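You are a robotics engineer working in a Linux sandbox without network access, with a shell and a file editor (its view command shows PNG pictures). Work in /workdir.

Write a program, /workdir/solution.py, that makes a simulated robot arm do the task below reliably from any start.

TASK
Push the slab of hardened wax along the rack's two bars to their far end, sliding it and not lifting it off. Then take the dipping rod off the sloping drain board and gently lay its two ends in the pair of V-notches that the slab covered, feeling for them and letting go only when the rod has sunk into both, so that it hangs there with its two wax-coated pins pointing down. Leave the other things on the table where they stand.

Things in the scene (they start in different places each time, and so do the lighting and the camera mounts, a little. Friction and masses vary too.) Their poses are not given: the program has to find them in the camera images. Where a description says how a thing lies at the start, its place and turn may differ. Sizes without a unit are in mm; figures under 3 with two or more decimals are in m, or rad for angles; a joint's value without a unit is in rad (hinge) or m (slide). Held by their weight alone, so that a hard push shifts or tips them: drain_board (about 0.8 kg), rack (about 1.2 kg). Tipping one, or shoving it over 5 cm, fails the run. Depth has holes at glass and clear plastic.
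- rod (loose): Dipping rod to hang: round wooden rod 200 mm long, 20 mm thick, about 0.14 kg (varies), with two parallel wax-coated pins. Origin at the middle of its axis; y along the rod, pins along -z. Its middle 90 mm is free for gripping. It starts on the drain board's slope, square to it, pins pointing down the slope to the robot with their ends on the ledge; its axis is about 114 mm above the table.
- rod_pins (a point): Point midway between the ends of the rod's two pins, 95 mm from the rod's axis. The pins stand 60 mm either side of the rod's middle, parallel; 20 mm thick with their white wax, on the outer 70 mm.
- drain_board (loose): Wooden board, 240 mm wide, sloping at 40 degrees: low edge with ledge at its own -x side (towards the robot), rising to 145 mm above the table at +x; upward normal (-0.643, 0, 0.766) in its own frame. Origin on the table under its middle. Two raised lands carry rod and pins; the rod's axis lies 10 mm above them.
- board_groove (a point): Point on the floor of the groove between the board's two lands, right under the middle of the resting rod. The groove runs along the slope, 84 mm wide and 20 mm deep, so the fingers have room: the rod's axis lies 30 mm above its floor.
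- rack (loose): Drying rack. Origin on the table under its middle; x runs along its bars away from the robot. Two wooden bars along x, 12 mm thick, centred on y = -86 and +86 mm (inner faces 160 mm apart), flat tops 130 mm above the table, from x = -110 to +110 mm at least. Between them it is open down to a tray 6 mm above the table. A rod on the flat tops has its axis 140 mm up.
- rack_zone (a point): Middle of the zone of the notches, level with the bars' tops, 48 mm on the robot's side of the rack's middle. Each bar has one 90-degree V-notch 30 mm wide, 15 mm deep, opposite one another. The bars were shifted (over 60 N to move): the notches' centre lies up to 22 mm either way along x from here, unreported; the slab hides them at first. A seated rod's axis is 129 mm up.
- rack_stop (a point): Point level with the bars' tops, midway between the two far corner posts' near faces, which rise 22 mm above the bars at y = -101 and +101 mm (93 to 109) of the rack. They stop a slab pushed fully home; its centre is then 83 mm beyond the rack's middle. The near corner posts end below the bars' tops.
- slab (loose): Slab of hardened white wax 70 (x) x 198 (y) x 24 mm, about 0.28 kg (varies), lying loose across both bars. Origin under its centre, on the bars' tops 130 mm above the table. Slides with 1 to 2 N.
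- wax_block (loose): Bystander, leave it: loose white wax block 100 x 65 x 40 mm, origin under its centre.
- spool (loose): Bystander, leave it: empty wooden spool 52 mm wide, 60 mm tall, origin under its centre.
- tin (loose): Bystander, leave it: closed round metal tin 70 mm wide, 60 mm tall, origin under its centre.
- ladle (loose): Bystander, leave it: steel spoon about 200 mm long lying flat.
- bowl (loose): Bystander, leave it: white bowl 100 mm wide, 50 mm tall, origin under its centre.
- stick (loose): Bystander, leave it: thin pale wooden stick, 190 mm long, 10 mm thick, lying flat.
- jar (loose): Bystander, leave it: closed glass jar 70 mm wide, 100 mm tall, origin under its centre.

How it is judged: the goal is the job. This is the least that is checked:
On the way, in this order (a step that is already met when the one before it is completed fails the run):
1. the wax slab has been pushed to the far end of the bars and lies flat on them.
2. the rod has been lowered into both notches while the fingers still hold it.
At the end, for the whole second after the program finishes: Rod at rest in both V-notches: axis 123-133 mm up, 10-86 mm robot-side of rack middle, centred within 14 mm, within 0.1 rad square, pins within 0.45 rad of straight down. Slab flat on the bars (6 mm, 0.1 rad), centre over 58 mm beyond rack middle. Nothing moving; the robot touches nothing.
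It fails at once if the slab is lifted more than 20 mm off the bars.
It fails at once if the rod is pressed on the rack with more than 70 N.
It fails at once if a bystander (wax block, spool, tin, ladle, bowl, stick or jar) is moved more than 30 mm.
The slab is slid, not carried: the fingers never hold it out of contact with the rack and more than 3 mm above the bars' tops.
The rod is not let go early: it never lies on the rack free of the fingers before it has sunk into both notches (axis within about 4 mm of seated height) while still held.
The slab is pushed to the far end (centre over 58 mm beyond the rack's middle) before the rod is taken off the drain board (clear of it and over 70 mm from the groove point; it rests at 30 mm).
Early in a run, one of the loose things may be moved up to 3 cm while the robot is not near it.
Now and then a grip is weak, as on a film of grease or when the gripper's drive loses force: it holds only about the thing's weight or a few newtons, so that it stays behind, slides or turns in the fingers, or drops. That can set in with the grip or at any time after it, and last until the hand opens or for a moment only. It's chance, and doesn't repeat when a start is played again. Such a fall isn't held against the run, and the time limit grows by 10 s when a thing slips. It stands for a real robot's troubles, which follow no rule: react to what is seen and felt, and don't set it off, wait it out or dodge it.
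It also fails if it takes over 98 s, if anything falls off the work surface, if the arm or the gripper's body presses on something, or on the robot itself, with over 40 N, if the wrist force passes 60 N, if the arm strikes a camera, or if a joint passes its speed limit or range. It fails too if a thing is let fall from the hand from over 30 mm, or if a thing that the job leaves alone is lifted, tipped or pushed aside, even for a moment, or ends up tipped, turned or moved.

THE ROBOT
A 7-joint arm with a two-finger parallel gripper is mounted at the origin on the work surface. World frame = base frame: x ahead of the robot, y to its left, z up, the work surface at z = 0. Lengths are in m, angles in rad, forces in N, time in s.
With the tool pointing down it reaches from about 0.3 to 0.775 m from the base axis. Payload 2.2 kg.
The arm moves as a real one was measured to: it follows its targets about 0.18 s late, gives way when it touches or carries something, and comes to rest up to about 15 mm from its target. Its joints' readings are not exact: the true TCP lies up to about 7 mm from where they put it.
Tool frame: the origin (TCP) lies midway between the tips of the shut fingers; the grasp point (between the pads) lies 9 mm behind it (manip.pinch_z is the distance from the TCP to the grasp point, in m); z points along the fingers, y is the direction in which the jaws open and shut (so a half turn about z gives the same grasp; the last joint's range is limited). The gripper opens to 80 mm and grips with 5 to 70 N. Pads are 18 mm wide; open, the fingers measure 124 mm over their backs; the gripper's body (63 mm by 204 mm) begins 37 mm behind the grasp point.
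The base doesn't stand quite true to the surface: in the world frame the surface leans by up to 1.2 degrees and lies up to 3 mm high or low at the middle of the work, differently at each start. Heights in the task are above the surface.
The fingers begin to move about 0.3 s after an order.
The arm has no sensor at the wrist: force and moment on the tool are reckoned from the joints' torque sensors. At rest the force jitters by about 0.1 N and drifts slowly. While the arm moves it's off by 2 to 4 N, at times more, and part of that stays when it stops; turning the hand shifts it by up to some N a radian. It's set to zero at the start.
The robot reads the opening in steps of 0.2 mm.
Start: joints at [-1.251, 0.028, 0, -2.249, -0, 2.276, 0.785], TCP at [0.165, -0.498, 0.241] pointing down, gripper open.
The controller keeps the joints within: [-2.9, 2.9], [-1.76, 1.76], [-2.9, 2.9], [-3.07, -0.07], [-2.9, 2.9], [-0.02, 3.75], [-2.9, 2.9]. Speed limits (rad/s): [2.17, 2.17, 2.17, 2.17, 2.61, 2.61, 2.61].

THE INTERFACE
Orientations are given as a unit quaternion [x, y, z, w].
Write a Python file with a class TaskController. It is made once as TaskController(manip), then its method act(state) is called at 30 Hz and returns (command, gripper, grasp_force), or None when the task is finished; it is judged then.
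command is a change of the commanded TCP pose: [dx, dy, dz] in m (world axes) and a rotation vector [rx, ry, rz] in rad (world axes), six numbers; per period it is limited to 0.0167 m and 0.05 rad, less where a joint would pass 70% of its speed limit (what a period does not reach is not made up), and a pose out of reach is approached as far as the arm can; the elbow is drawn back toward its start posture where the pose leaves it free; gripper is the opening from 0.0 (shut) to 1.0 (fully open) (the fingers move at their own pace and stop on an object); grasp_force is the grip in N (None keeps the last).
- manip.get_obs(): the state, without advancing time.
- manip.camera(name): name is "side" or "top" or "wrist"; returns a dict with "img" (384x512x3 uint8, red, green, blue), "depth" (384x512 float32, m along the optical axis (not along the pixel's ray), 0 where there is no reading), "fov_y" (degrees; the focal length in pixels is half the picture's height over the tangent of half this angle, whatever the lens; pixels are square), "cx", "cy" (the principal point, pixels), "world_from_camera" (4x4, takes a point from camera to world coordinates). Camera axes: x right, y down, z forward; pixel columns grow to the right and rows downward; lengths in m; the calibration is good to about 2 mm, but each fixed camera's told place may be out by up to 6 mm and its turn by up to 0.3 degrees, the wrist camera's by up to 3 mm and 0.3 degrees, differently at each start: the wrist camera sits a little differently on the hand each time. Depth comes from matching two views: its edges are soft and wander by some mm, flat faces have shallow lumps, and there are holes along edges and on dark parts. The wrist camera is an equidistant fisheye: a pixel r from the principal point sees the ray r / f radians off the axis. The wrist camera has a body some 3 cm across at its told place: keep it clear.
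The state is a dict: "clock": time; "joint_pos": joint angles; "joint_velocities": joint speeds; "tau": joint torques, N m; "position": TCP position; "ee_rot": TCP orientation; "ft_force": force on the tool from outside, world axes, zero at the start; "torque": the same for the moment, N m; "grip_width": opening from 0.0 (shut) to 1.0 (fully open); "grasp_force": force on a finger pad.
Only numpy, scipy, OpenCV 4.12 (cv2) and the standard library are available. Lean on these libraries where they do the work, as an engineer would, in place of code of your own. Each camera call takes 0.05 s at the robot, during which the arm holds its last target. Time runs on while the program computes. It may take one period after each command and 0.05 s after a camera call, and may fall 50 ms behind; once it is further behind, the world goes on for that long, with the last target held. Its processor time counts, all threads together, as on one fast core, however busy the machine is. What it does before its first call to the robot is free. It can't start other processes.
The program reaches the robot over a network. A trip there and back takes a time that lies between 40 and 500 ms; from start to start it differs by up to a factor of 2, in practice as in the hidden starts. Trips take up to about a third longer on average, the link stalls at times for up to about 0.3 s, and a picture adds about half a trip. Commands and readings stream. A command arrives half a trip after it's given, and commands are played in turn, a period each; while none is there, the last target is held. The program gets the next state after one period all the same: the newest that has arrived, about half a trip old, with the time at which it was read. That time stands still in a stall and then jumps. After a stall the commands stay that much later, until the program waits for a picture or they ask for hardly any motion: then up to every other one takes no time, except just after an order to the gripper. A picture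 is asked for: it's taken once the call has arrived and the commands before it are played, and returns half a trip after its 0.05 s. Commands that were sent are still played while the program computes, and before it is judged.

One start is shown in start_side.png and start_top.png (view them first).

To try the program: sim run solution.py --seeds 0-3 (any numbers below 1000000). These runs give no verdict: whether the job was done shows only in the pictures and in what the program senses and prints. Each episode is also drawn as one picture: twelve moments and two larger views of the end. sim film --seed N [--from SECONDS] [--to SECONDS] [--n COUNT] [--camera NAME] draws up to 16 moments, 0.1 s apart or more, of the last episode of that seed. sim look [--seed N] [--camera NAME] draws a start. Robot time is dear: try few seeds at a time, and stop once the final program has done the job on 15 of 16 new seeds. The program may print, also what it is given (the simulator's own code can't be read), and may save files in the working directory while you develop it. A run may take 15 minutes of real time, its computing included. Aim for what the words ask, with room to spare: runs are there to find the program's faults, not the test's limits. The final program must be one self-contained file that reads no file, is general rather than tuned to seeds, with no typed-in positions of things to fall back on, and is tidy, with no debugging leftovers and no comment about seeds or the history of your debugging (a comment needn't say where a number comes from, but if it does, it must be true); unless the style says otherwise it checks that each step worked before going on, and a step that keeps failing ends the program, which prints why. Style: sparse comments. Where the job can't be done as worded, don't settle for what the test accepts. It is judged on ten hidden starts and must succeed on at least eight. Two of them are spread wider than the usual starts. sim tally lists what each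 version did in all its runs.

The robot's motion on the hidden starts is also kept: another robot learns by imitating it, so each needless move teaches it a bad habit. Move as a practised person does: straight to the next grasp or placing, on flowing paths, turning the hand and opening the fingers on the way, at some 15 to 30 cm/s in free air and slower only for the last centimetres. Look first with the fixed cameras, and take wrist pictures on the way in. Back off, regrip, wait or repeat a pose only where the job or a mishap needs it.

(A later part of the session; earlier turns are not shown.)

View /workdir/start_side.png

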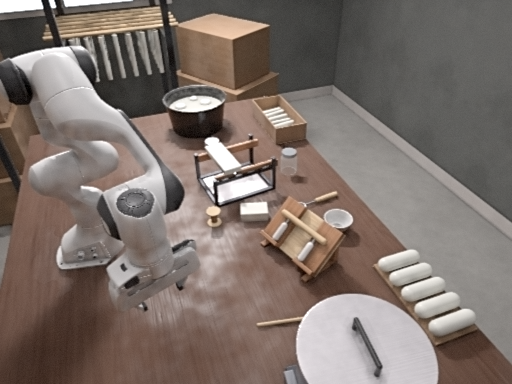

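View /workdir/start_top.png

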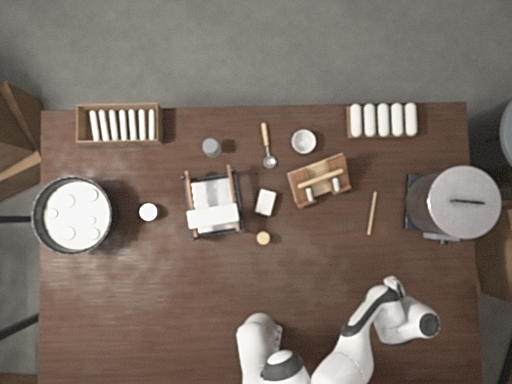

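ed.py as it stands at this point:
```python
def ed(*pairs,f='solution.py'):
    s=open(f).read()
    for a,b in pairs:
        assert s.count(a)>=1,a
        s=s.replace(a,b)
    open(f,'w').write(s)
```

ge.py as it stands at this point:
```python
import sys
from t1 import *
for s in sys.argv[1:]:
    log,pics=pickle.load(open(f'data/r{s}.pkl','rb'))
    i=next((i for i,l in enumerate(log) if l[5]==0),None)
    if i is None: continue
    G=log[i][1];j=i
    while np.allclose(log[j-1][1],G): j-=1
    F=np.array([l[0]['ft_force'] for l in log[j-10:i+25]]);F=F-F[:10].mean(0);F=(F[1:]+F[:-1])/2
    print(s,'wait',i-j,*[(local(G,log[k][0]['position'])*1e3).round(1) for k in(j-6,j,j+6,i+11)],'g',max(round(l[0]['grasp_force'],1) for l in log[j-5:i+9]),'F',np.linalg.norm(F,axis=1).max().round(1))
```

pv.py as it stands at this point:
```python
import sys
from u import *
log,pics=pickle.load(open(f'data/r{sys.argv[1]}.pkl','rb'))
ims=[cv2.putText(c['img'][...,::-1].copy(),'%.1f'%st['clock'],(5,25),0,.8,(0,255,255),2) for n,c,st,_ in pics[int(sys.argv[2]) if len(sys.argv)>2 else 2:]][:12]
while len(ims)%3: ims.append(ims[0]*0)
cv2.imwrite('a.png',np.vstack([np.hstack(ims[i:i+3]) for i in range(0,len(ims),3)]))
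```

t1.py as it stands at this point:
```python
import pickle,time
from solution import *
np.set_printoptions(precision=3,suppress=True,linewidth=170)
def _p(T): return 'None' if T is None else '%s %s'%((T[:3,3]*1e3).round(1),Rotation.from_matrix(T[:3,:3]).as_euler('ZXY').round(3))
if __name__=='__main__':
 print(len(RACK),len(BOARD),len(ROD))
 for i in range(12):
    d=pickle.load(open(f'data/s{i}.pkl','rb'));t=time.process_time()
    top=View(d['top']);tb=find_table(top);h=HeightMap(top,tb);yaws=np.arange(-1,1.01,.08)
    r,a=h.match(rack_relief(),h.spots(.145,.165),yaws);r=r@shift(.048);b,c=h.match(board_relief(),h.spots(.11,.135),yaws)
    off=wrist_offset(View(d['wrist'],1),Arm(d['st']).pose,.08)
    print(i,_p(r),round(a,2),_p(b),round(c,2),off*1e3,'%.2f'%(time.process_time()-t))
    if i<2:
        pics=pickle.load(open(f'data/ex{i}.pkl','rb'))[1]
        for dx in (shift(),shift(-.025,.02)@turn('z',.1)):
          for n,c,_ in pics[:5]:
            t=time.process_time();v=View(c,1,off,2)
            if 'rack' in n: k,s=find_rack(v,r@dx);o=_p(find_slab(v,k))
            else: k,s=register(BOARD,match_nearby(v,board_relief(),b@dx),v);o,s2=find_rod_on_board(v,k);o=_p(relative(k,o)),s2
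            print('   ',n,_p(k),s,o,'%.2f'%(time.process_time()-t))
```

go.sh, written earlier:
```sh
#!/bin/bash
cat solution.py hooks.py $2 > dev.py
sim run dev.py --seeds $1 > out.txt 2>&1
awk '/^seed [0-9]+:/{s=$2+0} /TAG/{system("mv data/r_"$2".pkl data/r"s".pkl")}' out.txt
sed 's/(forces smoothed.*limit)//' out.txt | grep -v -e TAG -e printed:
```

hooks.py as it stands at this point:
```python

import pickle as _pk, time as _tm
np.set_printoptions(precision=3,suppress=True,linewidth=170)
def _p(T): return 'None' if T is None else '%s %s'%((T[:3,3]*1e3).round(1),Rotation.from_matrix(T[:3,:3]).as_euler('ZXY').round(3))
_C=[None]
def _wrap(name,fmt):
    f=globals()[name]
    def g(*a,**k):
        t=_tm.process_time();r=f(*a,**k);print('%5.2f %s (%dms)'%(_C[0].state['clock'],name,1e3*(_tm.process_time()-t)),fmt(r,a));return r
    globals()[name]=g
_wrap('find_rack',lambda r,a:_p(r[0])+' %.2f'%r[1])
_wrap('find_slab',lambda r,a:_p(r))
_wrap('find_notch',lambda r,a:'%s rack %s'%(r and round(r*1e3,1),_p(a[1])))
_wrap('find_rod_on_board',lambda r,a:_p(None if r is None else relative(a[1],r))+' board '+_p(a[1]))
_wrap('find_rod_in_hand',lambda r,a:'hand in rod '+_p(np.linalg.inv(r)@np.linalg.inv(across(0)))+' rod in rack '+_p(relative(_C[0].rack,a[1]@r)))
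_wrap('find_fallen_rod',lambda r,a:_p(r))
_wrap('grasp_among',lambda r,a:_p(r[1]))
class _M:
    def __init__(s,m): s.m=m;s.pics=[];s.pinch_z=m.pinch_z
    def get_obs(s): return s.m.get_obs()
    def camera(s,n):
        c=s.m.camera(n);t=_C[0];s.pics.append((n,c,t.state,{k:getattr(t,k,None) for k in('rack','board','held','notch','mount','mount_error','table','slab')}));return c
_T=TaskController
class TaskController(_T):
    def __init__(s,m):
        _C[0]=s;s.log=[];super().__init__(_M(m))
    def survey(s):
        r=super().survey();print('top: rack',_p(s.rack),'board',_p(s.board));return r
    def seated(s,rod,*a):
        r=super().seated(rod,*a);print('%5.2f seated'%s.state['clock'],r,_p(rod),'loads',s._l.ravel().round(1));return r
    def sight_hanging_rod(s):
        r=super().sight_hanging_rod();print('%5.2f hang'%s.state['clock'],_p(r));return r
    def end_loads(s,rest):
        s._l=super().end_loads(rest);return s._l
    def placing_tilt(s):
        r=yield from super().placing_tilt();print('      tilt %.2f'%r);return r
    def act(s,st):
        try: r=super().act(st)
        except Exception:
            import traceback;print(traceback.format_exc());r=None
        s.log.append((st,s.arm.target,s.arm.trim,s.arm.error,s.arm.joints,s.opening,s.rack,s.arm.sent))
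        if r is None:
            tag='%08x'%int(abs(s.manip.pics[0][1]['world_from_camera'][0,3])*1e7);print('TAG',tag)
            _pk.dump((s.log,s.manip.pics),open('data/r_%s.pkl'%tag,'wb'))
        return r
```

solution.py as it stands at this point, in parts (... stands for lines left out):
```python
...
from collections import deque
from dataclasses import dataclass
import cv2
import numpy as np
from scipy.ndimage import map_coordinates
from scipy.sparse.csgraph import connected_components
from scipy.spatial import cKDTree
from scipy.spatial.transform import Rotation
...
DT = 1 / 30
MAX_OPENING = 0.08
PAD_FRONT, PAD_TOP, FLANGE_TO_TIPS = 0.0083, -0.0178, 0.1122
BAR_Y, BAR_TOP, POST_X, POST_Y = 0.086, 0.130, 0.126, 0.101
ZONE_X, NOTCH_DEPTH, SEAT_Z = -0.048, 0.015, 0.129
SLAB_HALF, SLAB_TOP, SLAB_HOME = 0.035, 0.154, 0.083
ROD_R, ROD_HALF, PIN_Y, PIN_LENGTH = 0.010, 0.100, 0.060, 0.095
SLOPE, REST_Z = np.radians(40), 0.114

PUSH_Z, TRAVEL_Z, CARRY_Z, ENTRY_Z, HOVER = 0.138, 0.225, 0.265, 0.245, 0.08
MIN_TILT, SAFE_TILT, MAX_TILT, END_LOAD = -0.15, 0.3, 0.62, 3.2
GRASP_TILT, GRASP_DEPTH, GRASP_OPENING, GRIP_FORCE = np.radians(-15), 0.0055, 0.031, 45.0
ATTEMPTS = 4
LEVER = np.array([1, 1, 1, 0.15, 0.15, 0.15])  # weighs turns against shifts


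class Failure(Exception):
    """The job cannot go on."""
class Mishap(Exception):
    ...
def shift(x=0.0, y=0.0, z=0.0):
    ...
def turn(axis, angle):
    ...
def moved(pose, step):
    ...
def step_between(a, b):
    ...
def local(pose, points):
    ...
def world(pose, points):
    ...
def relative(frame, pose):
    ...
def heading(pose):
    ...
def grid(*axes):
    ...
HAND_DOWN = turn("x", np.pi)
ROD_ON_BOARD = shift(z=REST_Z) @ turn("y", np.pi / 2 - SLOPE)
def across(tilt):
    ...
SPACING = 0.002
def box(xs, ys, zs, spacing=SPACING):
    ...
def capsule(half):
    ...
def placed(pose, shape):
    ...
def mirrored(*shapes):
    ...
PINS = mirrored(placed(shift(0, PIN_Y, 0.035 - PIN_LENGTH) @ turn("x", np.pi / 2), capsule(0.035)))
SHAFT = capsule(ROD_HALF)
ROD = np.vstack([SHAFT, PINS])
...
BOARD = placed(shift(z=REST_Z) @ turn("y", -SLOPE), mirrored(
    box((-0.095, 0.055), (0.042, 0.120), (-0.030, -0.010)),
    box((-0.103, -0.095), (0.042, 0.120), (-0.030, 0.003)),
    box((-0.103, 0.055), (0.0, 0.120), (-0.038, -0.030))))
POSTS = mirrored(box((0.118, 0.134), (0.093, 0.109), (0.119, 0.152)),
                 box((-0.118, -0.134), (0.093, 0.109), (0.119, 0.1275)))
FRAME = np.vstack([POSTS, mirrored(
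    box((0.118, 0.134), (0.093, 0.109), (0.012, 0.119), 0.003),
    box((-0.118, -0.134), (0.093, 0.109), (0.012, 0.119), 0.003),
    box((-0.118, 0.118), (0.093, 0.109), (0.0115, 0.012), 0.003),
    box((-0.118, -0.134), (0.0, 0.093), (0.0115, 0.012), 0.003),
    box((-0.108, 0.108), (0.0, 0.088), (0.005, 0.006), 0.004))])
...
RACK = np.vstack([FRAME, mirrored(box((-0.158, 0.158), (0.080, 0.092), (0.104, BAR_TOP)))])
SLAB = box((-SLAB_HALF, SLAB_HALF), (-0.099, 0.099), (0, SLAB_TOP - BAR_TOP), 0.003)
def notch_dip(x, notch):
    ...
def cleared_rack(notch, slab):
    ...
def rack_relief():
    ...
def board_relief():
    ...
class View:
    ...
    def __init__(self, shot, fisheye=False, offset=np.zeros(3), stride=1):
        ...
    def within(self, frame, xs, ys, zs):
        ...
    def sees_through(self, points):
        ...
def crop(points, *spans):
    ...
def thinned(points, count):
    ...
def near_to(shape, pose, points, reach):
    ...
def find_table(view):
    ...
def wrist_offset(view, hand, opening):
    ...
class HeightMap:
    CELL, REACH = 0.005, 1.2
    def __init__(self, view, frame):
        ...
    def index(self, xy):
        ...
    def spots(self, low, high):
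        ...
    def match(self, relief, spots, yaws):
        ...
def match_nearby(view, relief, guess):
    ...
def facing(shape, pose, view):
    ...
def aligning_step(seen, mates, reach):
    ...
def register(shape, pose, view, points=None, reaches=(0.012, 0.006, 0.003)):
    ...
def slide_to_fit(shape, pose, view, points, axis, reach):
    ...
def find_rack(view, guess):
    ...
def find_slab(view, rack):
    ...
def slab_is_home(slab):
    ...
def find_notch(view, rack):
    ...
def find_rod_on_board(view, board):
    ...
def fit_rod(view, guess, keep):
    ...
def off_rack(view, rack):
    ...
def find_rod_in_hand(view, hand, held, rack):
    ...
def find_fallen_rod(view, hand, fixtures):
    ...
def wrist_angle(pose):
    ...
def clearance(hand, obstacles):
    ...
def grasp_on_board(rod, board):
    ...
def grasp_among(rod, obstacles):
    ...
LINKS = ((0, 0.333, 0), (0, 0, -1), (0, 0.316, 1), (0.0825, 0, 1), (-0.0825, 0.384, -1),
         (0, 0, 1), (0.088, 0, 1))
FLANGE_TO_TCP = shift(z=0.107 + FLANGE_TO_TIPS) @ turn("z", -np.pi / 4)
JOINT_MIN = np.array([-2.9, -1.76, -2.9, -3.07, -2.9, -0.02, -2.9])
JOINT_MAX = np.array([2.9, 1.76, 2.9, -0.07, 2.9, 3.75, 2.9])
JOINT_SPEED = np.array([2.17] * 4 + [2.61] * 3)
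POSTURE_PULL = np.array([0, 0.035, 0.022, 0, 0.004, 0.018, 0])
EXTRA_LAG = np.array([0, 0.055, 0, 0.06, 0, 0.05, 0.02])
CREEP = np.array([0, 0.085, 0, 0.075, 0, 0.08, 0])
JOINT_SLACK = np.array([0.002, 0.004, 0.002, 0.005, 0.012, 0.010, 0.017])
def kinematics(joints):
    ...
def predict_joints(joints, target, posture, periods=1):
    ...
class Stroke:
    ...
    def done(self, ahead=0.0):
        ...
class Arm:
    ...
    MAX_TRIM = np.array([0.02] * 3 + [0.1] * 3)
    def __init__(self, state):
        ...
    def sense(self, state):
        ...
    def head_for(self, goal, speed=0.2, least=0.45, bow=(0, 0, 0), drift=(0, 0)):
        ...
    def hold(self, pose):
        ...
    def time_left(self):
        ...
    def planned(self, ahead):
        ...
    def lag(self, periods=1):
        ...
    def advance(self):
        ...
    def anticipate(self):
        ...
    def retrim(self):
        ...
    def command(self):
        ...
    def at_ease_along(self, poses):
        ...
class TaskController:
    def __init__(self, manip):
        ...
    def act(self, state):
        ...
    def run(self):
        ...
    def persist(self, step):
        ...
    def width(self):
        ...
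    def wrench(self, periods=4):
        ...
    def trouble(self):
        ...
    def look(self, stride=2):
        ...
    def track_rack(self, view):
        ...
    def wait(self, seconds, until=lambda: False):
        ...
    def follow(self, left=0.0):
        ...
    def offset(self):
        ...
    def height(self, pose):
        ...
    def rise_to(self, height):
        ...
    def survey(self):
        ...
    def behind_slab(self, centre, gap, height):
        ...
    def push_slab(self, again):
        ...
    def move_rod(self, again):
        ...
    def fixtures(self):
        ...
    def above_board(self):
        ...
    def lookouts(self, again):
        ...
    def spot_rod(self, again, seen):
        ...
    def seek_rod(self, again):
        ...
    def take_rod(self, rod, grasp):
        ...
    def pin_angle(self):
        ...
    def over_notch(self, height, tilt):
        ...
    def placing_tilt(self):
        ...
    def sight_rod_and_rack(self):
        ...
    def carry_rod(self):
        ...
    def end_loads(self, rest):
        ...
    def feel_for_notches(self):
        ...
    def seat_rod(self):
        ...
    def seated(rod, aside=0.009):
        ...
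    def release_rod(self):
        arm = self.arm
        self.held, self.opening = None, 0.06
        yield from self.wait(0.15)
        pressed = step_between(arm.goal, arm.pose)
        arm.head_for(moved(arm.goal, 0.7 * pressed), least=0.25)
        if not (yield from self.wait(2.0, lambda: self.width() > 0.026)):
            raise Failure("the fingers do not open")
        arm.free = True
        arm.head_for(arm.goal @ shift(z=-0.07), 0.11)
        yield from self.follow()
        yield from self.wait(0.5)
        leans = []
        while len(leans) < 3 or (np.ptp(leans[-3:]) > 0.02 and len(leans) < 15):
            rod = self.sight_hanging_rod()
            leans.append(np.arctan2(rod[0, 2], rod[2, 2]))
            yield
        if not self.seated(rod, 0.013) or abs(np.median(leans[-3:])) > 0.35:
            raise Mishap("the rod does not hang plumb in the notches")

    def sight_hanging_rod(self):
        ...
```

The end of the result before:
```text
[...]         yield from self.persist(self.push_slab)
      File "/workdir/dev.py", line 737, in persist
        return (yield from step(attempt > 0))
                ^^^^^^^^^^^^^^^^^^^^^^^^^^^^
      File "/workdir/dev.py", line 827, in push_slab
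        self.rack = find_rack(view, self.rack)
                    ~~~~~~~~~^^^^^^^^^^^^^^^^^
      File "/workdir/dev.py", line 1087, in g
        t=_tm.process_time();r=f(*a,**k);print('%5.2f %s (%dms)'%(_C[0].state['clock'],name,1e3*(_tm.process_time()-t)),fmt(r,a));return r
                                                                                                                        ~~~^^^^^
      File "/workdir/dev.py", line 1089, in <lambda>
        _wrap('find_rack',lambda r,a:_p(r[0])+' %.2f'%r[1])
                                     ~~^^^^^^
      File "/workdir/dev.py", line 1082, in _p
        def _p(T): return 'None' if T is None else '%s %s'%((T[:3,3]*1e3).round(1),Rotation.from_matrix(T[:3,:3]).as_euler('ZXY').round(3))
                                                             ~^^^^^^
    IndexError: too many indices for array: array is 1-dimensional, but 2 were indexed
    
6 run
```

```bash
cd /workdir; python3 - <<'E'
from ed import ed
ed(("_p(r[0])+' %.2f'%r[1]","_p(r)"),f='hooks.py')
E
./go.sh 10 | grep -v -e top: -e drawn; grep -q Traceback out.txt || { ./go.sh 6,7,9,11 | grep -v -e top: -e drawn; python3 ge.py 6 7 9 10 11; }
```

```text
seed 10: ran (17.81 s)
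  peaks : {'wrist_N': 4.75, 'joint_speed': 0.5}
     1.96 find_rack (68ms) [ 528.1 -191.2    4.1] [ 0.139 -0.008  0.008]
     1.96 find_slab (8ms) [-47.1   1.2 130. ] [0.035 0.    0.   ]
     5.19 find_slab (15ms) [ 82.1   0.  130. ] [0.001 0.    0.   ]
     5.19 find_notch (8ms) -62.5 rack [ 528.2 -192.3    4.2] [ 0.138 -0.009  0.006]
     6.78 find_rod_on_board (36ms) [ -0.    3.1 113.9] [0.001 0.001 0.874] board [569.4 133.6   4.6] [ 0.066 -0.009 -0.002]
          tilt 0.54
    10.73 find_notch (4ms) -62.0 rack [ 526.3 -191.3    4.8] [ 0.135 -0.007  0.01 ]
    10.73 find_rod_in_hand (67ms) hand in rod [ 6.1 -2.1 -8.2] [ 0.002 -0.009 -0.609] rod in rack [-63.9  12.4 249. ] [-0.022 -0.011  0.122]
    11.72 find_notch (0ms) -61.0 rack [ 523.5 -191.1    3.4] [ 0.138 -0.007  0.019]
    11.72 find_rod_in_hand (39ms) hand in rod [ 6.1 -2.2 -8.4] [ 0.001 -0.007 -0.612] rod in rack [-69.7   0.7 157. ] [-0.001  0.002  0.095]
    13.94 find_notch (7ms) None rack [ 522.3 -189.9    2.9] [ 0.137 -0.004  0.022]
    13.94 find_rod_in_hand (59ms) hand in rod [ 6.2 -2.7 -8.2] [-0.023 -0.045 -0.642] rod in rack [-60.4  -1.8 129.7] [ 0.011 -0.009  0.078]
    13.94 seated True [-60.4  -1.8 129.7] [ 0.011 -0.009  0.078] loads [-0.8  2.2 -0.3  2. ]
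    15.88 hang [-61.3  -1.7 129.1] [ 0.001 -0.001  0.071]
    16.07 hang [-61.1  -1.5 129.1] [ 0.002 -0.002  0.071]
    16.26 hang [-61.3  -1.4 129.1] [ 0.001 -0.001  0.073]
    16.44 seated True [-61.3  -1.4 129.1] [ 0.001 -0.001  0.073] loads [-0.8  2.2 -0.3  2. ]
    Done: the slab is at the far end and the rod hangs in both notches.
1 run
seed 6: ran (18.02 s)
  peaks : {'wrist_N': 5.9, 'joint_speed': 0.38}
     2.12 find_rack (135ms) [ 512.9 -131.3    5.7] [-0.065 -0.014  0.009]
     2.12 find_slab (7ms) [-51.4   0.7 130. ] [0.02 0.   0.  ]
     5.47 find_slab (20ms) [ 84.5   0.1 130. ] [0.001 0.    0.   ]
     5.47 find_notch (11ms) -66.0 rack [ 512.3 -131.7    5.7] [-0.067 -0.013  0.004]
     6.99 find_rod_on_board (27ms) [ -0.2  -4.7 114.1] [-0.001 -0.001  0.874] board [498.1 184.6   5.1] [-0.099 -0.011 -0.003]
          tilt 0.30
    10.71 find_notch (4ms) None rack [ 512.5 -130.     6.9] [-0.066 -0.01   0.003]
    10.71 find_rod_in_hand (44ms) hand in rod [ 6.  -1.9 -8. ] [-0.005 -0.008 -0.613] rod in rack [-62.8  21.  248.7] [-0.006  0.001  0.337]
    11.67 find_notch (3ms) None rack [ 511.9 -127.8    6.8] [-0.065 -0.008  0.003]
    11.67 find_rod_in_hand (55ms) hand in rod [ 5.9 -2.  -8. ] [-0.007 -0.006 -0.612] rod in rack [-70.7  -4.5 159.4] [ 0.    -0.003  0.322]
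    14.15 find_notch (5ms) -65.5 rack [ 511.2 -127.9    6.6] [-0.067 -0.01   0.005]
    14.15 find_rod_in_hand (59ms) hand in rod [ 6.1 -1.7 -8.1] [ 0.009  0.016 -0.612] rod in rack [-64.9  -0.2 129.7] [-0.001  0.001  0.3  ]
    14.15 seated True [-64.9  -0.2 129.7] [-0.001  0.001  0.3  ] loads [-1.6  2.3 -1.7  1.7]
    16.09 hang [-65.3   0.  129.2] [ 0.003 -0.     0.019]
    16.27 hang [-65.2  -0.1 129.3] [ 0.001 -0.001  0.024]
    16.46 hang [-65.2   0.5 129.2] [ 0.002 -0.001  0.02 ]
    16.64 seated True [-65.2   0.5 129.2] [ 0.002 -0.001  0.02 ] loads [-1.6  2.3 -1.7  1.7]
    Done: the slab is at the far end and the rod hangs in both notches.
seed 7: ran (21.02 s)
  peaks : {'wrist_N': 9.27, 'joint_speed': 0.47}
     3.92 find_rack (63ms) [466.8 317.9   9.3] [ 0.133  0.008 -0.023]
     3.92 find_slab (8ms) [-49.1   0.1 130. ] [0.003 0.    0.   ]
     7.08 find_slab (19ms) [ 81.5  -0.1 130. ] [-0.003  0.     0.   ]
     7.08 find_notch (12ms) -24.5 rack [468.9 316.8   8.1] [ 0.131  0.008 -0.03 ]
     9.68 find_rod_on_board (39ms) [ -0.2  -1.5 114. ] [0.002 0.001 0.87 ] board [ 646.6 -178.     2.3] [ 0.067 -0.011 -0.018]
          tilt 0.45
    14.48 find_notch (4ms) -23.5 rack [465.6 319.5   8.7] [ 0.133  0.014 -0.03 ]
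    14.48 find_rod_in_hand (51ms) hand in rod [ 3.7 -2.4 -6.8] [ 0.003  0.01  -0.452] rod in rack [-30.6  -9.4 247.5] [ 0.01  -0.001  0.016]
    15.69 find_notch (4ms) -23.5 rack [462.  320.1   7.9] [ 0.138  0.018 -0.025]
    15.69 find_rod_in_hand (39ms) hand in rod [ 3.4 -2.4 -6.8] [ 0.     0.009 -0.455] rod in rack [-29.4   2.9 162.1] [-0.004  0.007  0.022]
    17.21 find_notch (4ms) -23.5 rack [460.6 319.8   7.4] [ 0.139  0.018 -0.021]
    17.21 find_rod_in_hand (39ms) hand in rod [ 3.5 -2.5 -6.8] [-0.001  0.002 -0.454] rod in rack [-23.1   0.2 129.6] [ 0.   -0.   -0.01]
    17.21 seated True [-23.1   0.2 129.6] [ 0.   -0.   -0.01] loads [-2.3  1.9 -3.   5. ]
    19.05 hang [-23.6   0.2 129.4] [ 0.001 -0.003 -0.017]
    19.25 hang [-23.7   0.1 129.4] [ 0.003 -0.002 -0.015]
    19.44 hang [-23.7   0.  129.4] [ 0.002 -0.002 -0.014]
    19.65 seated True [-23.7   0.  129.4] [ 0.002 -0.002 -0.014] loads [-2.3  1.9 -3.   5. ]
    Done: the slab is at the far end and the rod hangs in both notches.
seed 9: ran (18.62 s)
  peaks : {'wrist_N': 5.49, 'joint_speed': 0.47}
     3.16 find_rack (113ms) [562.4  87.4   4. ] [ 0.167 -0.022 -0.002]
     3.16 find_slab (11ms) [-51.2   0.8 130. ] [0.022 0.    0.   ]
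     6.38 find_slab (24ms) [ 82.8  -0.1 130. ] [-0.002  0.     0.   ]
     6.38 find_notch (12ms) -54.5 rack [561.5  86.9   2.8] [ 0.165 -0.02  -0.004]
     8.20 find_rod_on_board (23ms) [  0.   -0.2 113.8] [0.    0.001 0.873] board [ 550.9 -190.4    4.1] [ 0.096 -0.027  0.006]
          tilt 0.30
    11.84 find_notch (2ms) -54.0 rack [559.5  90.    3.5] [ 0.171 -0.013 -0.001]
    11.84 find_rod_in_hand (55ms) hand in rod [ 4.8 -0.7 -6.8] [ 0.002  0.002 -0.609] rod in rack [-51.9 -21.3 250.2] [-0.006 -0.018  0.335]
    12.82 find_notch (4ms) None rack [557.8  92.8   3.6] [ 0.169 -0.009 -0.002]
    12.82 find_rod_in_hand (39ms) hand in rod [ 4.9 -0.5 -6.9] [ 0.002  0.003 -0.607] rod in rack [-58.5  -1.7 159.6] [0.001 0.003 0.319]
    14.78 find_notch (8ms) -54.0 rack [557.   93.6   3.3] [ 0.17  -0.009 -0.001]
    14.78 find_rod_in_hand (61ms) hand in rod [ 5.  -0.5 -6.8] [-0.    -0.001 -0.61 ] rod in rack [-53.7  -0.1 128.8] [0.001 0.004 0.313]
    14.78 seated True [-53.7  -0.1 128.8] [0.001 0.004 0.313] loads [-2.3  2.1  0.8  1.9]
    16.62 hang [-53.9   0.6 128.8] [0.002 0.001 0.016]
    16.83 hang [-53.9   0.2 128.8] [0.001 0.001 0.024]
    17.03 hang [-54.    0.3 128.8] [0.002 0.001 0.016]
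    17.24 seated True [-54.    0.3 128.8] [0.002 0.001 0.016] loads [-2.3  2.1  0.8  1.9]
    Done: the slab is at the far end and the rod hangs in both notches.
seed 11: ran (18.38 s)
  peaks : {'wrist_N': 8.78, 'joint_speed': 0.37}
     1.52 find_rack (63ms) [ 466.1 -293.5    1. ] [-0.146 -0.029 -0.012]
     1.52 find_slab (8ms) [-45.8   0.7 130. ] [0.02 0.   0.  ]
     4.65 find_slab (16ms) [ 79.3   0.  130. ] [0.001 0.    0.   ]
     4.65 find_notch (7ms) -40.0 rack [ 467.6 -294.     1.7] [-0.149 -0.029 -0.016]
     7.35 find_rod_on_board (27ms) [  0.   -1.5 113.9] [0.    0.    0.872] board [411.6 293.7  -4.6] [ 0.03  -0.015 -0.031]
          tilt 0.30
    12.32 find_notch (0ms) -39.0 rack [ 469.3 -291.7    2.5] [-0.149 -0.021 -0.022]
    12.32 find_rod_in_hand (59ms) hand in rod [ 4.6 -2.3 -6.4] [ 0.002 -0.006 -0.605] rod in rack [-45.9  10.2 247.7] [-0.004 -0.017  0.312]
    13.28 find_notch (4ms) -39.5 rack [ 468.1 -290.5    2.2] [-0.148 -0.022 -0.02 ]
    13.28 find_rod_in_hand (51ms) hand in rod [ 4.7 -2.3 -6.4] [ 0.004 -0.006 -0.604] rod in rack [-41.5  -3.8 156.9] [-0.004 -0.013  0.325]
    14.58 find_notch (5ms) -39.0 rack [ 467.5 -289.9    2.1] [-0.146 -0.024 -0.019]
    14.58 find_rod_in_hand (59ms) hand in rod [ 4.7 -2.2 -6.3] [ 0.009  0.    -0.603] rod in rack [-38.4  -0.2 129.3] [-0.006  0.008  0.299]
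    14.58 seated True [-38.4  -0.2 129.3] [-0.006  0.008  0.299] loads [-2.   4.  -1.1  1.5]
    16.42 hang [-38.9   0.6 129.1] [ 0.003 -0.001  0.064]
    16.62 hang [-39.    0.2 129. ] [ 0.003 -0.     0.065]
    16.82 hang [-38.8   0.1 129. ] [ 0.004 -0.     0.069]
    17.01 seated True [-38.8   0.1 129. ] [ 0.004 -0.     0.069] loads [-2.   4.  -1.1  1.5]
    Done: the slab is at the far end and the rod hangs in both notches.
4 run
6 wait 1 [ 1.4  0.2 -9.2] [ 0.5 -0.4 -1.1] [-0.2 -1.   3.4] [-0.6 -0.3  3.8] g 0.0 F 2.5
7 wait 1 [  0.6   3.5 -10.2] [ 1.1  2.6 -0.6] [1.  2.1 3.1] [0.7 1.9 3.3] g 2.8 F 5.1
9 wait 1 [  0.3   1.3 -10. ] [ 0.5  0.1 -1.9] [ 0.4 -1.2  3.3] [ 0.6 -0.9  3.6] g 0.0 F 3.1
10 wait 1 [-2.3  1.9 -9.6] [-1.2  0.7 -0.9] [-0.6 -0.   4.7] [-0.5  0.1  4.9] g 1.0 F 3.9
11 wait 1 [ -2.4   0.9 -12.6] [-1.4  0.1 -2. ] [-0.9 -0.7  1.9] [-0.4 -0.2  2.4] g 0.0 F 4.6
```

```bash
cd /workdir; python3 - <<'E'
from ed import ed
ed(('0.0055, 0.031','0.0045, 0.031'),('''        yield from self.wait(0.5)
        leans''','''        yield from self.wait(0.25)
        leans'''))
E
cat > drop.py <<'E'
_T2=TaskController
class TaskController(_T2):
    n=None
    def act(s,st):
        r=super().act(st)
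        if s.n is None and s.held is not None:
            s.n=0;s.at=DROPS[int(abs(s.manip.pics[0][1]['world_from_camera'][0,3])*1e7)>>12]
        if s.n is not None and r is not None:
            s.n+=1
            if s.at<=s.n<s.at+10: r=(r[0],.3,r[2])
        return r
E
(echo "DROPS={0x497:3,0x4ae:12,0x479:42,0x4bb:68}"; cat drop.py) > d.py; ./go.sh 0,1,2,9 d.py | grep -v -e top: -e find_notch -e find_slab
```

```text
seed 0: ran (19.92 s)
  peaks : {'wrist_N': 10.55, 'joint_speed': 0.44}
     1.81 find_rack (83ms) [ 474.7 -206.2    4.7] [ 0.093 -0.004 -0.006]
     6.23 find_rod_on_board (27ms) [  0.2   2.6 113.8] [-0.001  0.002  0.874] board [490.8  80.3   5.5] [-0.433 -0.001 -0.009]
          tilt 0.46
    At 8.8 s: the rod slipped out of the fingers.
     9.66 find_rod_on_board (31ms) [  0.1   2.4 113.9] [-0.003  0.001  0.87 ] board [491.1  80.3   5.7] [-0.432 -0.001 -0.011]
          tilt 0.38
    13.53 find_rod_in_hand (63ms) hand in rod [ 2.1 -2.4 -2. ] [ 0.002 -0.002 -0.611] rod in rack [-28.7  20.8 250.7] [-0.051  0.006  0.273]
    14.48 find_rod_in_hand (47ms) hand in rod [ 2.  -2.5 -2.1] [-0.002 -0.001 -0.608] rod in rack [-37.8  -0.1 160.1] [ 0.001 -0.002  0.25 ]
    16.31 find_rod_in_hand (67ms) hand in rod [ 2.1 -2.6 -2. ] [-0.     0.004 -0.61 ] rod in rack [-30.8   0.6 128.2] [-0.002  0.007  0.22 ]
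    16.31 seated True [-30.8   0.6 128.2] [-0.002  0.007  0.22 ] loads [-2.5  5.4 -1.8  1.6]
    17.96 hang [-30.9   1.6 128.5] [0.001 0.001 0.109]
    18.15 hang [-30.7   1.6 128.5] [0.001 0.002 0.111]
    18.35 hang [-30.7   1.6 128.4] [-0.001  0.003  0.113]
    18.55 seated True [-30.7   1.6 128.4] [-0.001  0.003  0.113] loads [-2.5  5.4 -1.8  1.6]
    Done: the slab is at the far end and the rod hangs in both notches.
seed 1: ran (26.56 s)
  peaks : {'wrist_N': 3.58, 'joint_speed': 0.47}
     3.23 find_rack (87ms) [489.1 124.2   5.8] [-0.035 -0.011  0.001]
     8.75 find_rod_on_board (36ms) [  0.    2.2 113.8] [0.001 0.001 0.876] board [ 464.  -192.4    5.3] [ 0.436 -0.017  0.016]
          tilt 0.30
    At 11.8 s: the rod slipped out of the fingers.
    12.64 find_rod_on_board (38ms) [  0.1   1.9 113.9] [0.001 0.002 0.87 ] board [ 462.3 -195.5    6.1] [ 0.433 -0.017  0.017]
    13.57 find_rod_on_board (23ms) [  0.2   2.4 113.9] [ 0.002 -0.001  0.876] board [ 462.8 -193.5    4.9] [ 0.438 -0.017  0.016]
          tilt 0.30
    At 15.9 s: the rod slipped out of the fingers.
    16.69 find_rod_on_board (47ms) [ -0.    1.7 114. ] [ 0.001 -0.     0.874] board [ 462.  -194.5    4.7] [ 0.438 -0.017  0.015]
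          tilt 0.30
    20.52 find_rod_in_hand (61ms) hand in rod [ 3.2 -1.7 -4. ] [ 0.003 -0.001 -0.603] rod in rack [-57.2 -19.  246.6] [ 0.039 -0.011  0.329]
    21.48 find_rod_in_hand (51ms) hand in rod [ 3.2 -1.7 -4. ] [ 0.003 -0.001 -0.603] rod in rack [-65.4  -0.5 159.3] [-0.002  0.001  0.314]
    23.04 find_rod_in_hand (43ms) hand in rod [ 3.1 -1.7 -4.1] [-0.004 -0.008 -0.608] rod in rack [-59.2  -1.9 131.1] [ 0.005 -0.003  0.302]
    23.04 seated True [-59.2  -1.9 131.1] [ 0.005 -0.003  0.302] loads [-1.2  2.  -0.6  1.9]
    24.63 hang [-61.3  -1.7 129. ] [ 0.003 -0.001  0.038]
    24.82 hang [-61.5  -1.9 129. ] [ 0.    -0.001  0.048]
    25.01 hang [-61.5  -2.1 129. ] [0.001 0.    0.041]
    25.19 seated True [-61.5  -2.1 129. ] [0.001 0.    0.041] loads [-1.2  2.  -0.6  1.9]
    Done: the slab is at the far end and the rod hangs in both notches.
seed 2: ran (30.07 s)
  peaks : {'wrist_N': 6.02, 'joint_speed': 0.46}
     1.68 find_rack (67ms) [ 463.7 -285.3   -2.1] [-0.179 -0.008 -0.005]
     7.31 find_rod_on_board (39ms) [ -0.1   0.7 113.9] [ 0.001 -0.     0.871] board [563.4 197.5   3.7] [ 0.165 -0.004 -0.027]
          tilt 0.38
    At 11.5 s: the rod slipped out of the fingers.
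    12.31 find_fallen_rod (86ms) [530.3 -93.4  10.1] [ 0.318 -0.009 -1.585]
    12.31 grasp_among (91ms) [522.4 -69.7   6.3] [ 1.888  0.015 -3.133]
    16.25 find_fallen_rod (71ms) [529.4 -85.2  11.3] [ 0.326 -0.005 -1.586]
    16.25 grasp_among (67ms) [521.3 -61.6   6.7] [ 1.896  0.014 -3.137]
          tilt 0.38
    23.29 find_rod_in_hand (62ms) hand in rod [ -0.1 -21.6   0.2] [ 0.013  0.009 -1.591] rod in rack [-30.4   3.  246.9] [-0.061  0.004  1.216]
    24.46 find_rod_in_hand (56ms) hand in rod [ -0.2 -21.6   0.1] [ 0.011  0.009 -1.59 ] rod in rack [-27.1  -2.6 158.2] [ 0.003 -0.01   1.224]
    26.28 find_rod_in_hand (46ms) hand in rod [ -0.2 -21.5   0.3] [ 0.023  0.008 -1.593] rod in rack [-24.2   0.5 129.4] [-0.002  0.008  1.202]
    26.28 seated True [-24.2   0.5 129.4] [-0.002  0.008  1.202] loads [-0.6  3.8 -0.3  1.2]
    27.97 hang [-24.6   0.5 129.2] [ 0.001 -0.    -0.05 ]
    28.20 hang [-24.6   0.2 129.2] [ 0.    -0.001 -0.052]
    28.44 hang [-24.7   0.  129.2] [ 0.002 -0.001 -0.045]
    28.68 seated True [-24.7   0.  129.2] [ 0.002 -0.001 -0.045] loads [-0.6  3.8 -0.3  1.2]
    Done: the slab is at the far end and the rod hangs in both notches.
seed 9: ran (39.19 s)
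  peaks : {'wrist_N': 3.38, 'joint_speed': 0.7}
     3.16 find_rack (71ms) [562.4  87.4   4. ] [ 0.167 -0.022 -0.002]
     8.20 find_rod_on_board (35ms) [  0.   -0.2 113.8] [0.    0.001 0.873] board [ 550.9 -190.4    4.1] [ 0.096 -0.027  0.006]
          tilt 0.30
    11.81 find_rod_in_hand (99ms) hand in rod [ 4.6 -0.5 -6.3] [ 0.005  0.    -0.609] rod in rack [-52.5 -21.4 250.4] [-0.007 -0.017  0.335]
    At 12.8 s: the rod is not seen in the hand.
          tilt 0.37
    At 13.2 s: the rod slipped out of the fingers.
    14.09 find_rod_on_board (7ms) None board [ 554.8 -187.5    7.9] [ 0.096 -0.02  -0.003]
    14.09 find_fallen_rod (107ms) [503.  106.6 131.5] [ 0.159 -0.02  -1.393]
    14.09 grasp_among (71ms) [503.  106.5 127. ] [ 1.73   0.007 -3.122]
    17.92 find_fallen_rod (95ms) [510.6  56.1 132.8] [ 0.168 -0.021 -1.403]
    17.92 grasp_among (47ms) [510.6  56.  128.3] [ 1.739 -0.003 -3.12 ]
          tilt 0.30
    25.16 find_rod_in_hand (28ms) hand in rod [ 0.3 -0.7 -1.7] [ 0.003  0.007 -0.095] rod in rack [-147.7 -144.1  274.2] [ 1.27  -0.181 -0.108]
    26.26 find_rod_in_hand (15ms) hand in rod [ 0.3 -0.7 -1.6] [ 0.004  0.006 -0.095] rod in rack [-166.7 -172.4  199.1] [ 1.194  0.022 -0.136]
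    26.94 find_rod_in_hand (18ms) hand in rod [ 0.2 -0.7 -1.7] [ 0.002  0.01  -0.095] rod in rack [-173.8 -175.8  172.5] [ 1.193  0.045 -0.103]
    26.94 seated False [-173.8 -175.8  172.5] [ 1.193  0.045 -0.103] loads [-0.1 -0.2  0.   0.2]
    28.27 find_rod_in_hand (18ms) hand in rod [ 0.1 -0.7 -1.8] [ 0.     0.012 -0.096] rod in rack [-176.1 -174.6  167. ] [ 1.203  0.046 -0.09 ]
    28.27 seated False [-176.1 -174.6  167. ] [ 1.203  0.046 -0.09 ] loads [-0.   0.1  0.3  0.2]
    29.61 find_rod_in_hand (19ms) hand in rod [ 0.3 -0.7 -1.7] [ 0.003  0.009 -0.095] rod in rack [-175.3 -174.3  169.1] [ 1.207  0.035 -0.078]
    29.61 seated False [-175.3 -174.3  169.1] [ 1.207  0.035 -0.078] loads [ 0.1  0.2 -0.2 -0. ]
    30.95 find_rod_in_hand (23ms) hand in rod [ 0.1 -0.7 -1.7] [ 0.002  0.008 -0.095] rod in rack [-195.3 -175.3  168.5] [ 1.197  0.039 -0.064]
    30.95 seated False [-195.3 -175.3  168.5] [ 1.197  0.039 -0.064] loads [-0.  -0.1  0.6 -0. ]
    At 30.9 s: the rod does not sink into both notches.
          tilt 0.09
    31.92 find_rod_in_hand (15ms) hand in rod [ 0.3 -0.7 -1.7] [ 0.005  0.01  -0.094] rod in rack [-196.7 -152.6  258. ] [ 1.232  0.053 -0.01 ]
    32.89 find_rod_in_hand (27ms) hand in rod [ 0.2 -0.7 -1.7] [ 0.002  0.009 -0.095] rod in rack [-180.7 -180.1  200.2] [ 1.22  -0.004 -0.06 ]
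    33.53 find_rod_in_hand (24ms) hand in rod [ 0.1 -0.7 -1.7] [ 0.     0.011 -0.095] rod in rack [-186.9 -177.4  172.3] [ 1.235  0.011 -0.047]
    33.53 seated False [-186.9 -177.4  172.3] [ 1.235  0.011 -0.047] loads [-0.1 -0.4  0.1  1.2]
    34.87 find_rod_in_hand (15ms) hand in rod [ 0.2 -0.7 -1.7] [ 0.002  0.01  -0.095] rod in rack [-186.8 -177.2  168.8] [ 1.24   0.007 -0.046]
    34.87 seated False [-186.8 -177.2  168.8] [ 1.24   0.007 -0.046] loads [-0.   0.1  0.3 -0.2]
    36.21 find_rod_in_hand (11ms) hand in rod [ 0.1 -0.7 -1.7] [-0.001  0.009 -0.096] rod in rack [-179.3 -171.1  169.8] [ 1.239 -0.01  -0.055]
    36.21 seated False [-179.3 -171.1  169.8] [ 1.239 -0.01  -0.055] loads [-0.2 -0.5  1.   0.6]
    37.55 find_rod_in_hand (16ms) hand in rod [-0.  -0.7 -1.7] [-0.002  0.009 -0.096] rod in rack [-194.5 -177.4  168.2] [ 1.204  0.005 -0.059]
    37.55 seated False [-194.5 -177.4  168.2] [ 1.204  0.005 -0.059] loads [-0.   0.3 -0.4 -0.5]
    At 37.5 s: the rod does not sink into both notches.
    Giving up: after 4 tries, the rod does not sink into both notches.
seed 0 drawn, picture: /workdir/pics/film_47_0.png
seed 1 drawn, picture: /workdir/pics/film_47_1.png
seed 2 drawn, picture: /workdir/pics/film_47_2.png
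seed 9 drawn, picture: /workdir/pics/film_47_9.png
4 run
```

```bash
cd /workdir; cp data/r9.pkl old/d9.pkl; cp data/r2.pkl old/d2.pkl; python3 pv.py 9 5; cat > ge.py <<'E'
import sys
from t1 import *
for s in sys.argv[1:]:
  log,pics=pickle.load(open(f'data/r{s}.pkl','rb'))
  for i in [i for i,l in enumerate(log) if l[5]==0 and log[i-1][5]>0]:
    G=log[i][1];j=i
    while np.allclose(log[j-1][1],G): j-=1
    F=np.array([l[0]['ft_force'] for l in log[j-10:i+25]]);F=F-F[:10].mean(0);F=(F[1:]+F[:-1])/2
    print(s,'wait',i-j,*[(local(G,log[k][0]['position'])*1e3).round(1) for k in(j-6,j,j+6,i+11)],'g',max(round(l[0]['grasp_force'],1) for l in log[j-5:i+9]),'F',np.linalg.norm(F,axis=1).max().round(1))
E
python3 ge.py 0 1 2 9
```

View /workdir/a.png

View /workdir/pics/film_47_2.png

```text
0 wait 1 [ -0.8  -1.  -12.1] [-0.6 -1.5 -1.4] [-0.4 -1.8  3.2] [-0.4 -1.3  3.4] g 0.0 F 4.2
0 wait 3 [ -5.1  -2.5 -14.7] [-4.1 -2.6 -6.3] [-2.9 -2.8 -1.2] [-1.4 -2.7 -0.9] g 0.0 F 3.4
1 wait 3 [  2.4   1.7 -11.5] [ 2.6  1.3 -7.4] [ 2.1 -0.3  0.3] [ 0.8 -1.   1.1] g 0.0 F 4.0
1 wait 2 [  1.7  -1.5 -10.5] [ 1.7 -2.  -5.8] [ 1.4 -2.4  1.7] [ 1.1 -2.1  2.5] g 0.0 F 2.8
1 wait 1 [  3.1   1.6 -13.7] [ 2.2  0.9 -4.8] [ 1.6 -0.1  0.4] [ 0.8 -0.3  0.7] g 0.0 F 3.1
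2 wait 1 [ -0.9   0.5 -10.4] [-0.6  0.2 -4.7] [-0.8 -1.6  2.9] [-0.7 -1.4  4.4] g 0.0 F 1.9
2 wait 19 [ -3.5  -0.  -27.7] [ -3.5   2.7 -12.8] [-3.4  4.4 -4.6] [ 1.1 -1.5 -4.3] g 0.0 F 4.3
9 wait 1 [  0.3   1.6 -11.6] [ 0.5  0.1 -0.9] [ 0.4 -0.8  3.8] [ 0.5 -0.4  4. ] g 0.0 F 2.4
9 wait 34 [ -0.4   6.8 -19.5] [-0.9  6.6 -5.9] [-1.1  5.8 -0.7] [-0.8  0.5 -3.1] g 0.0 F 4.9
```

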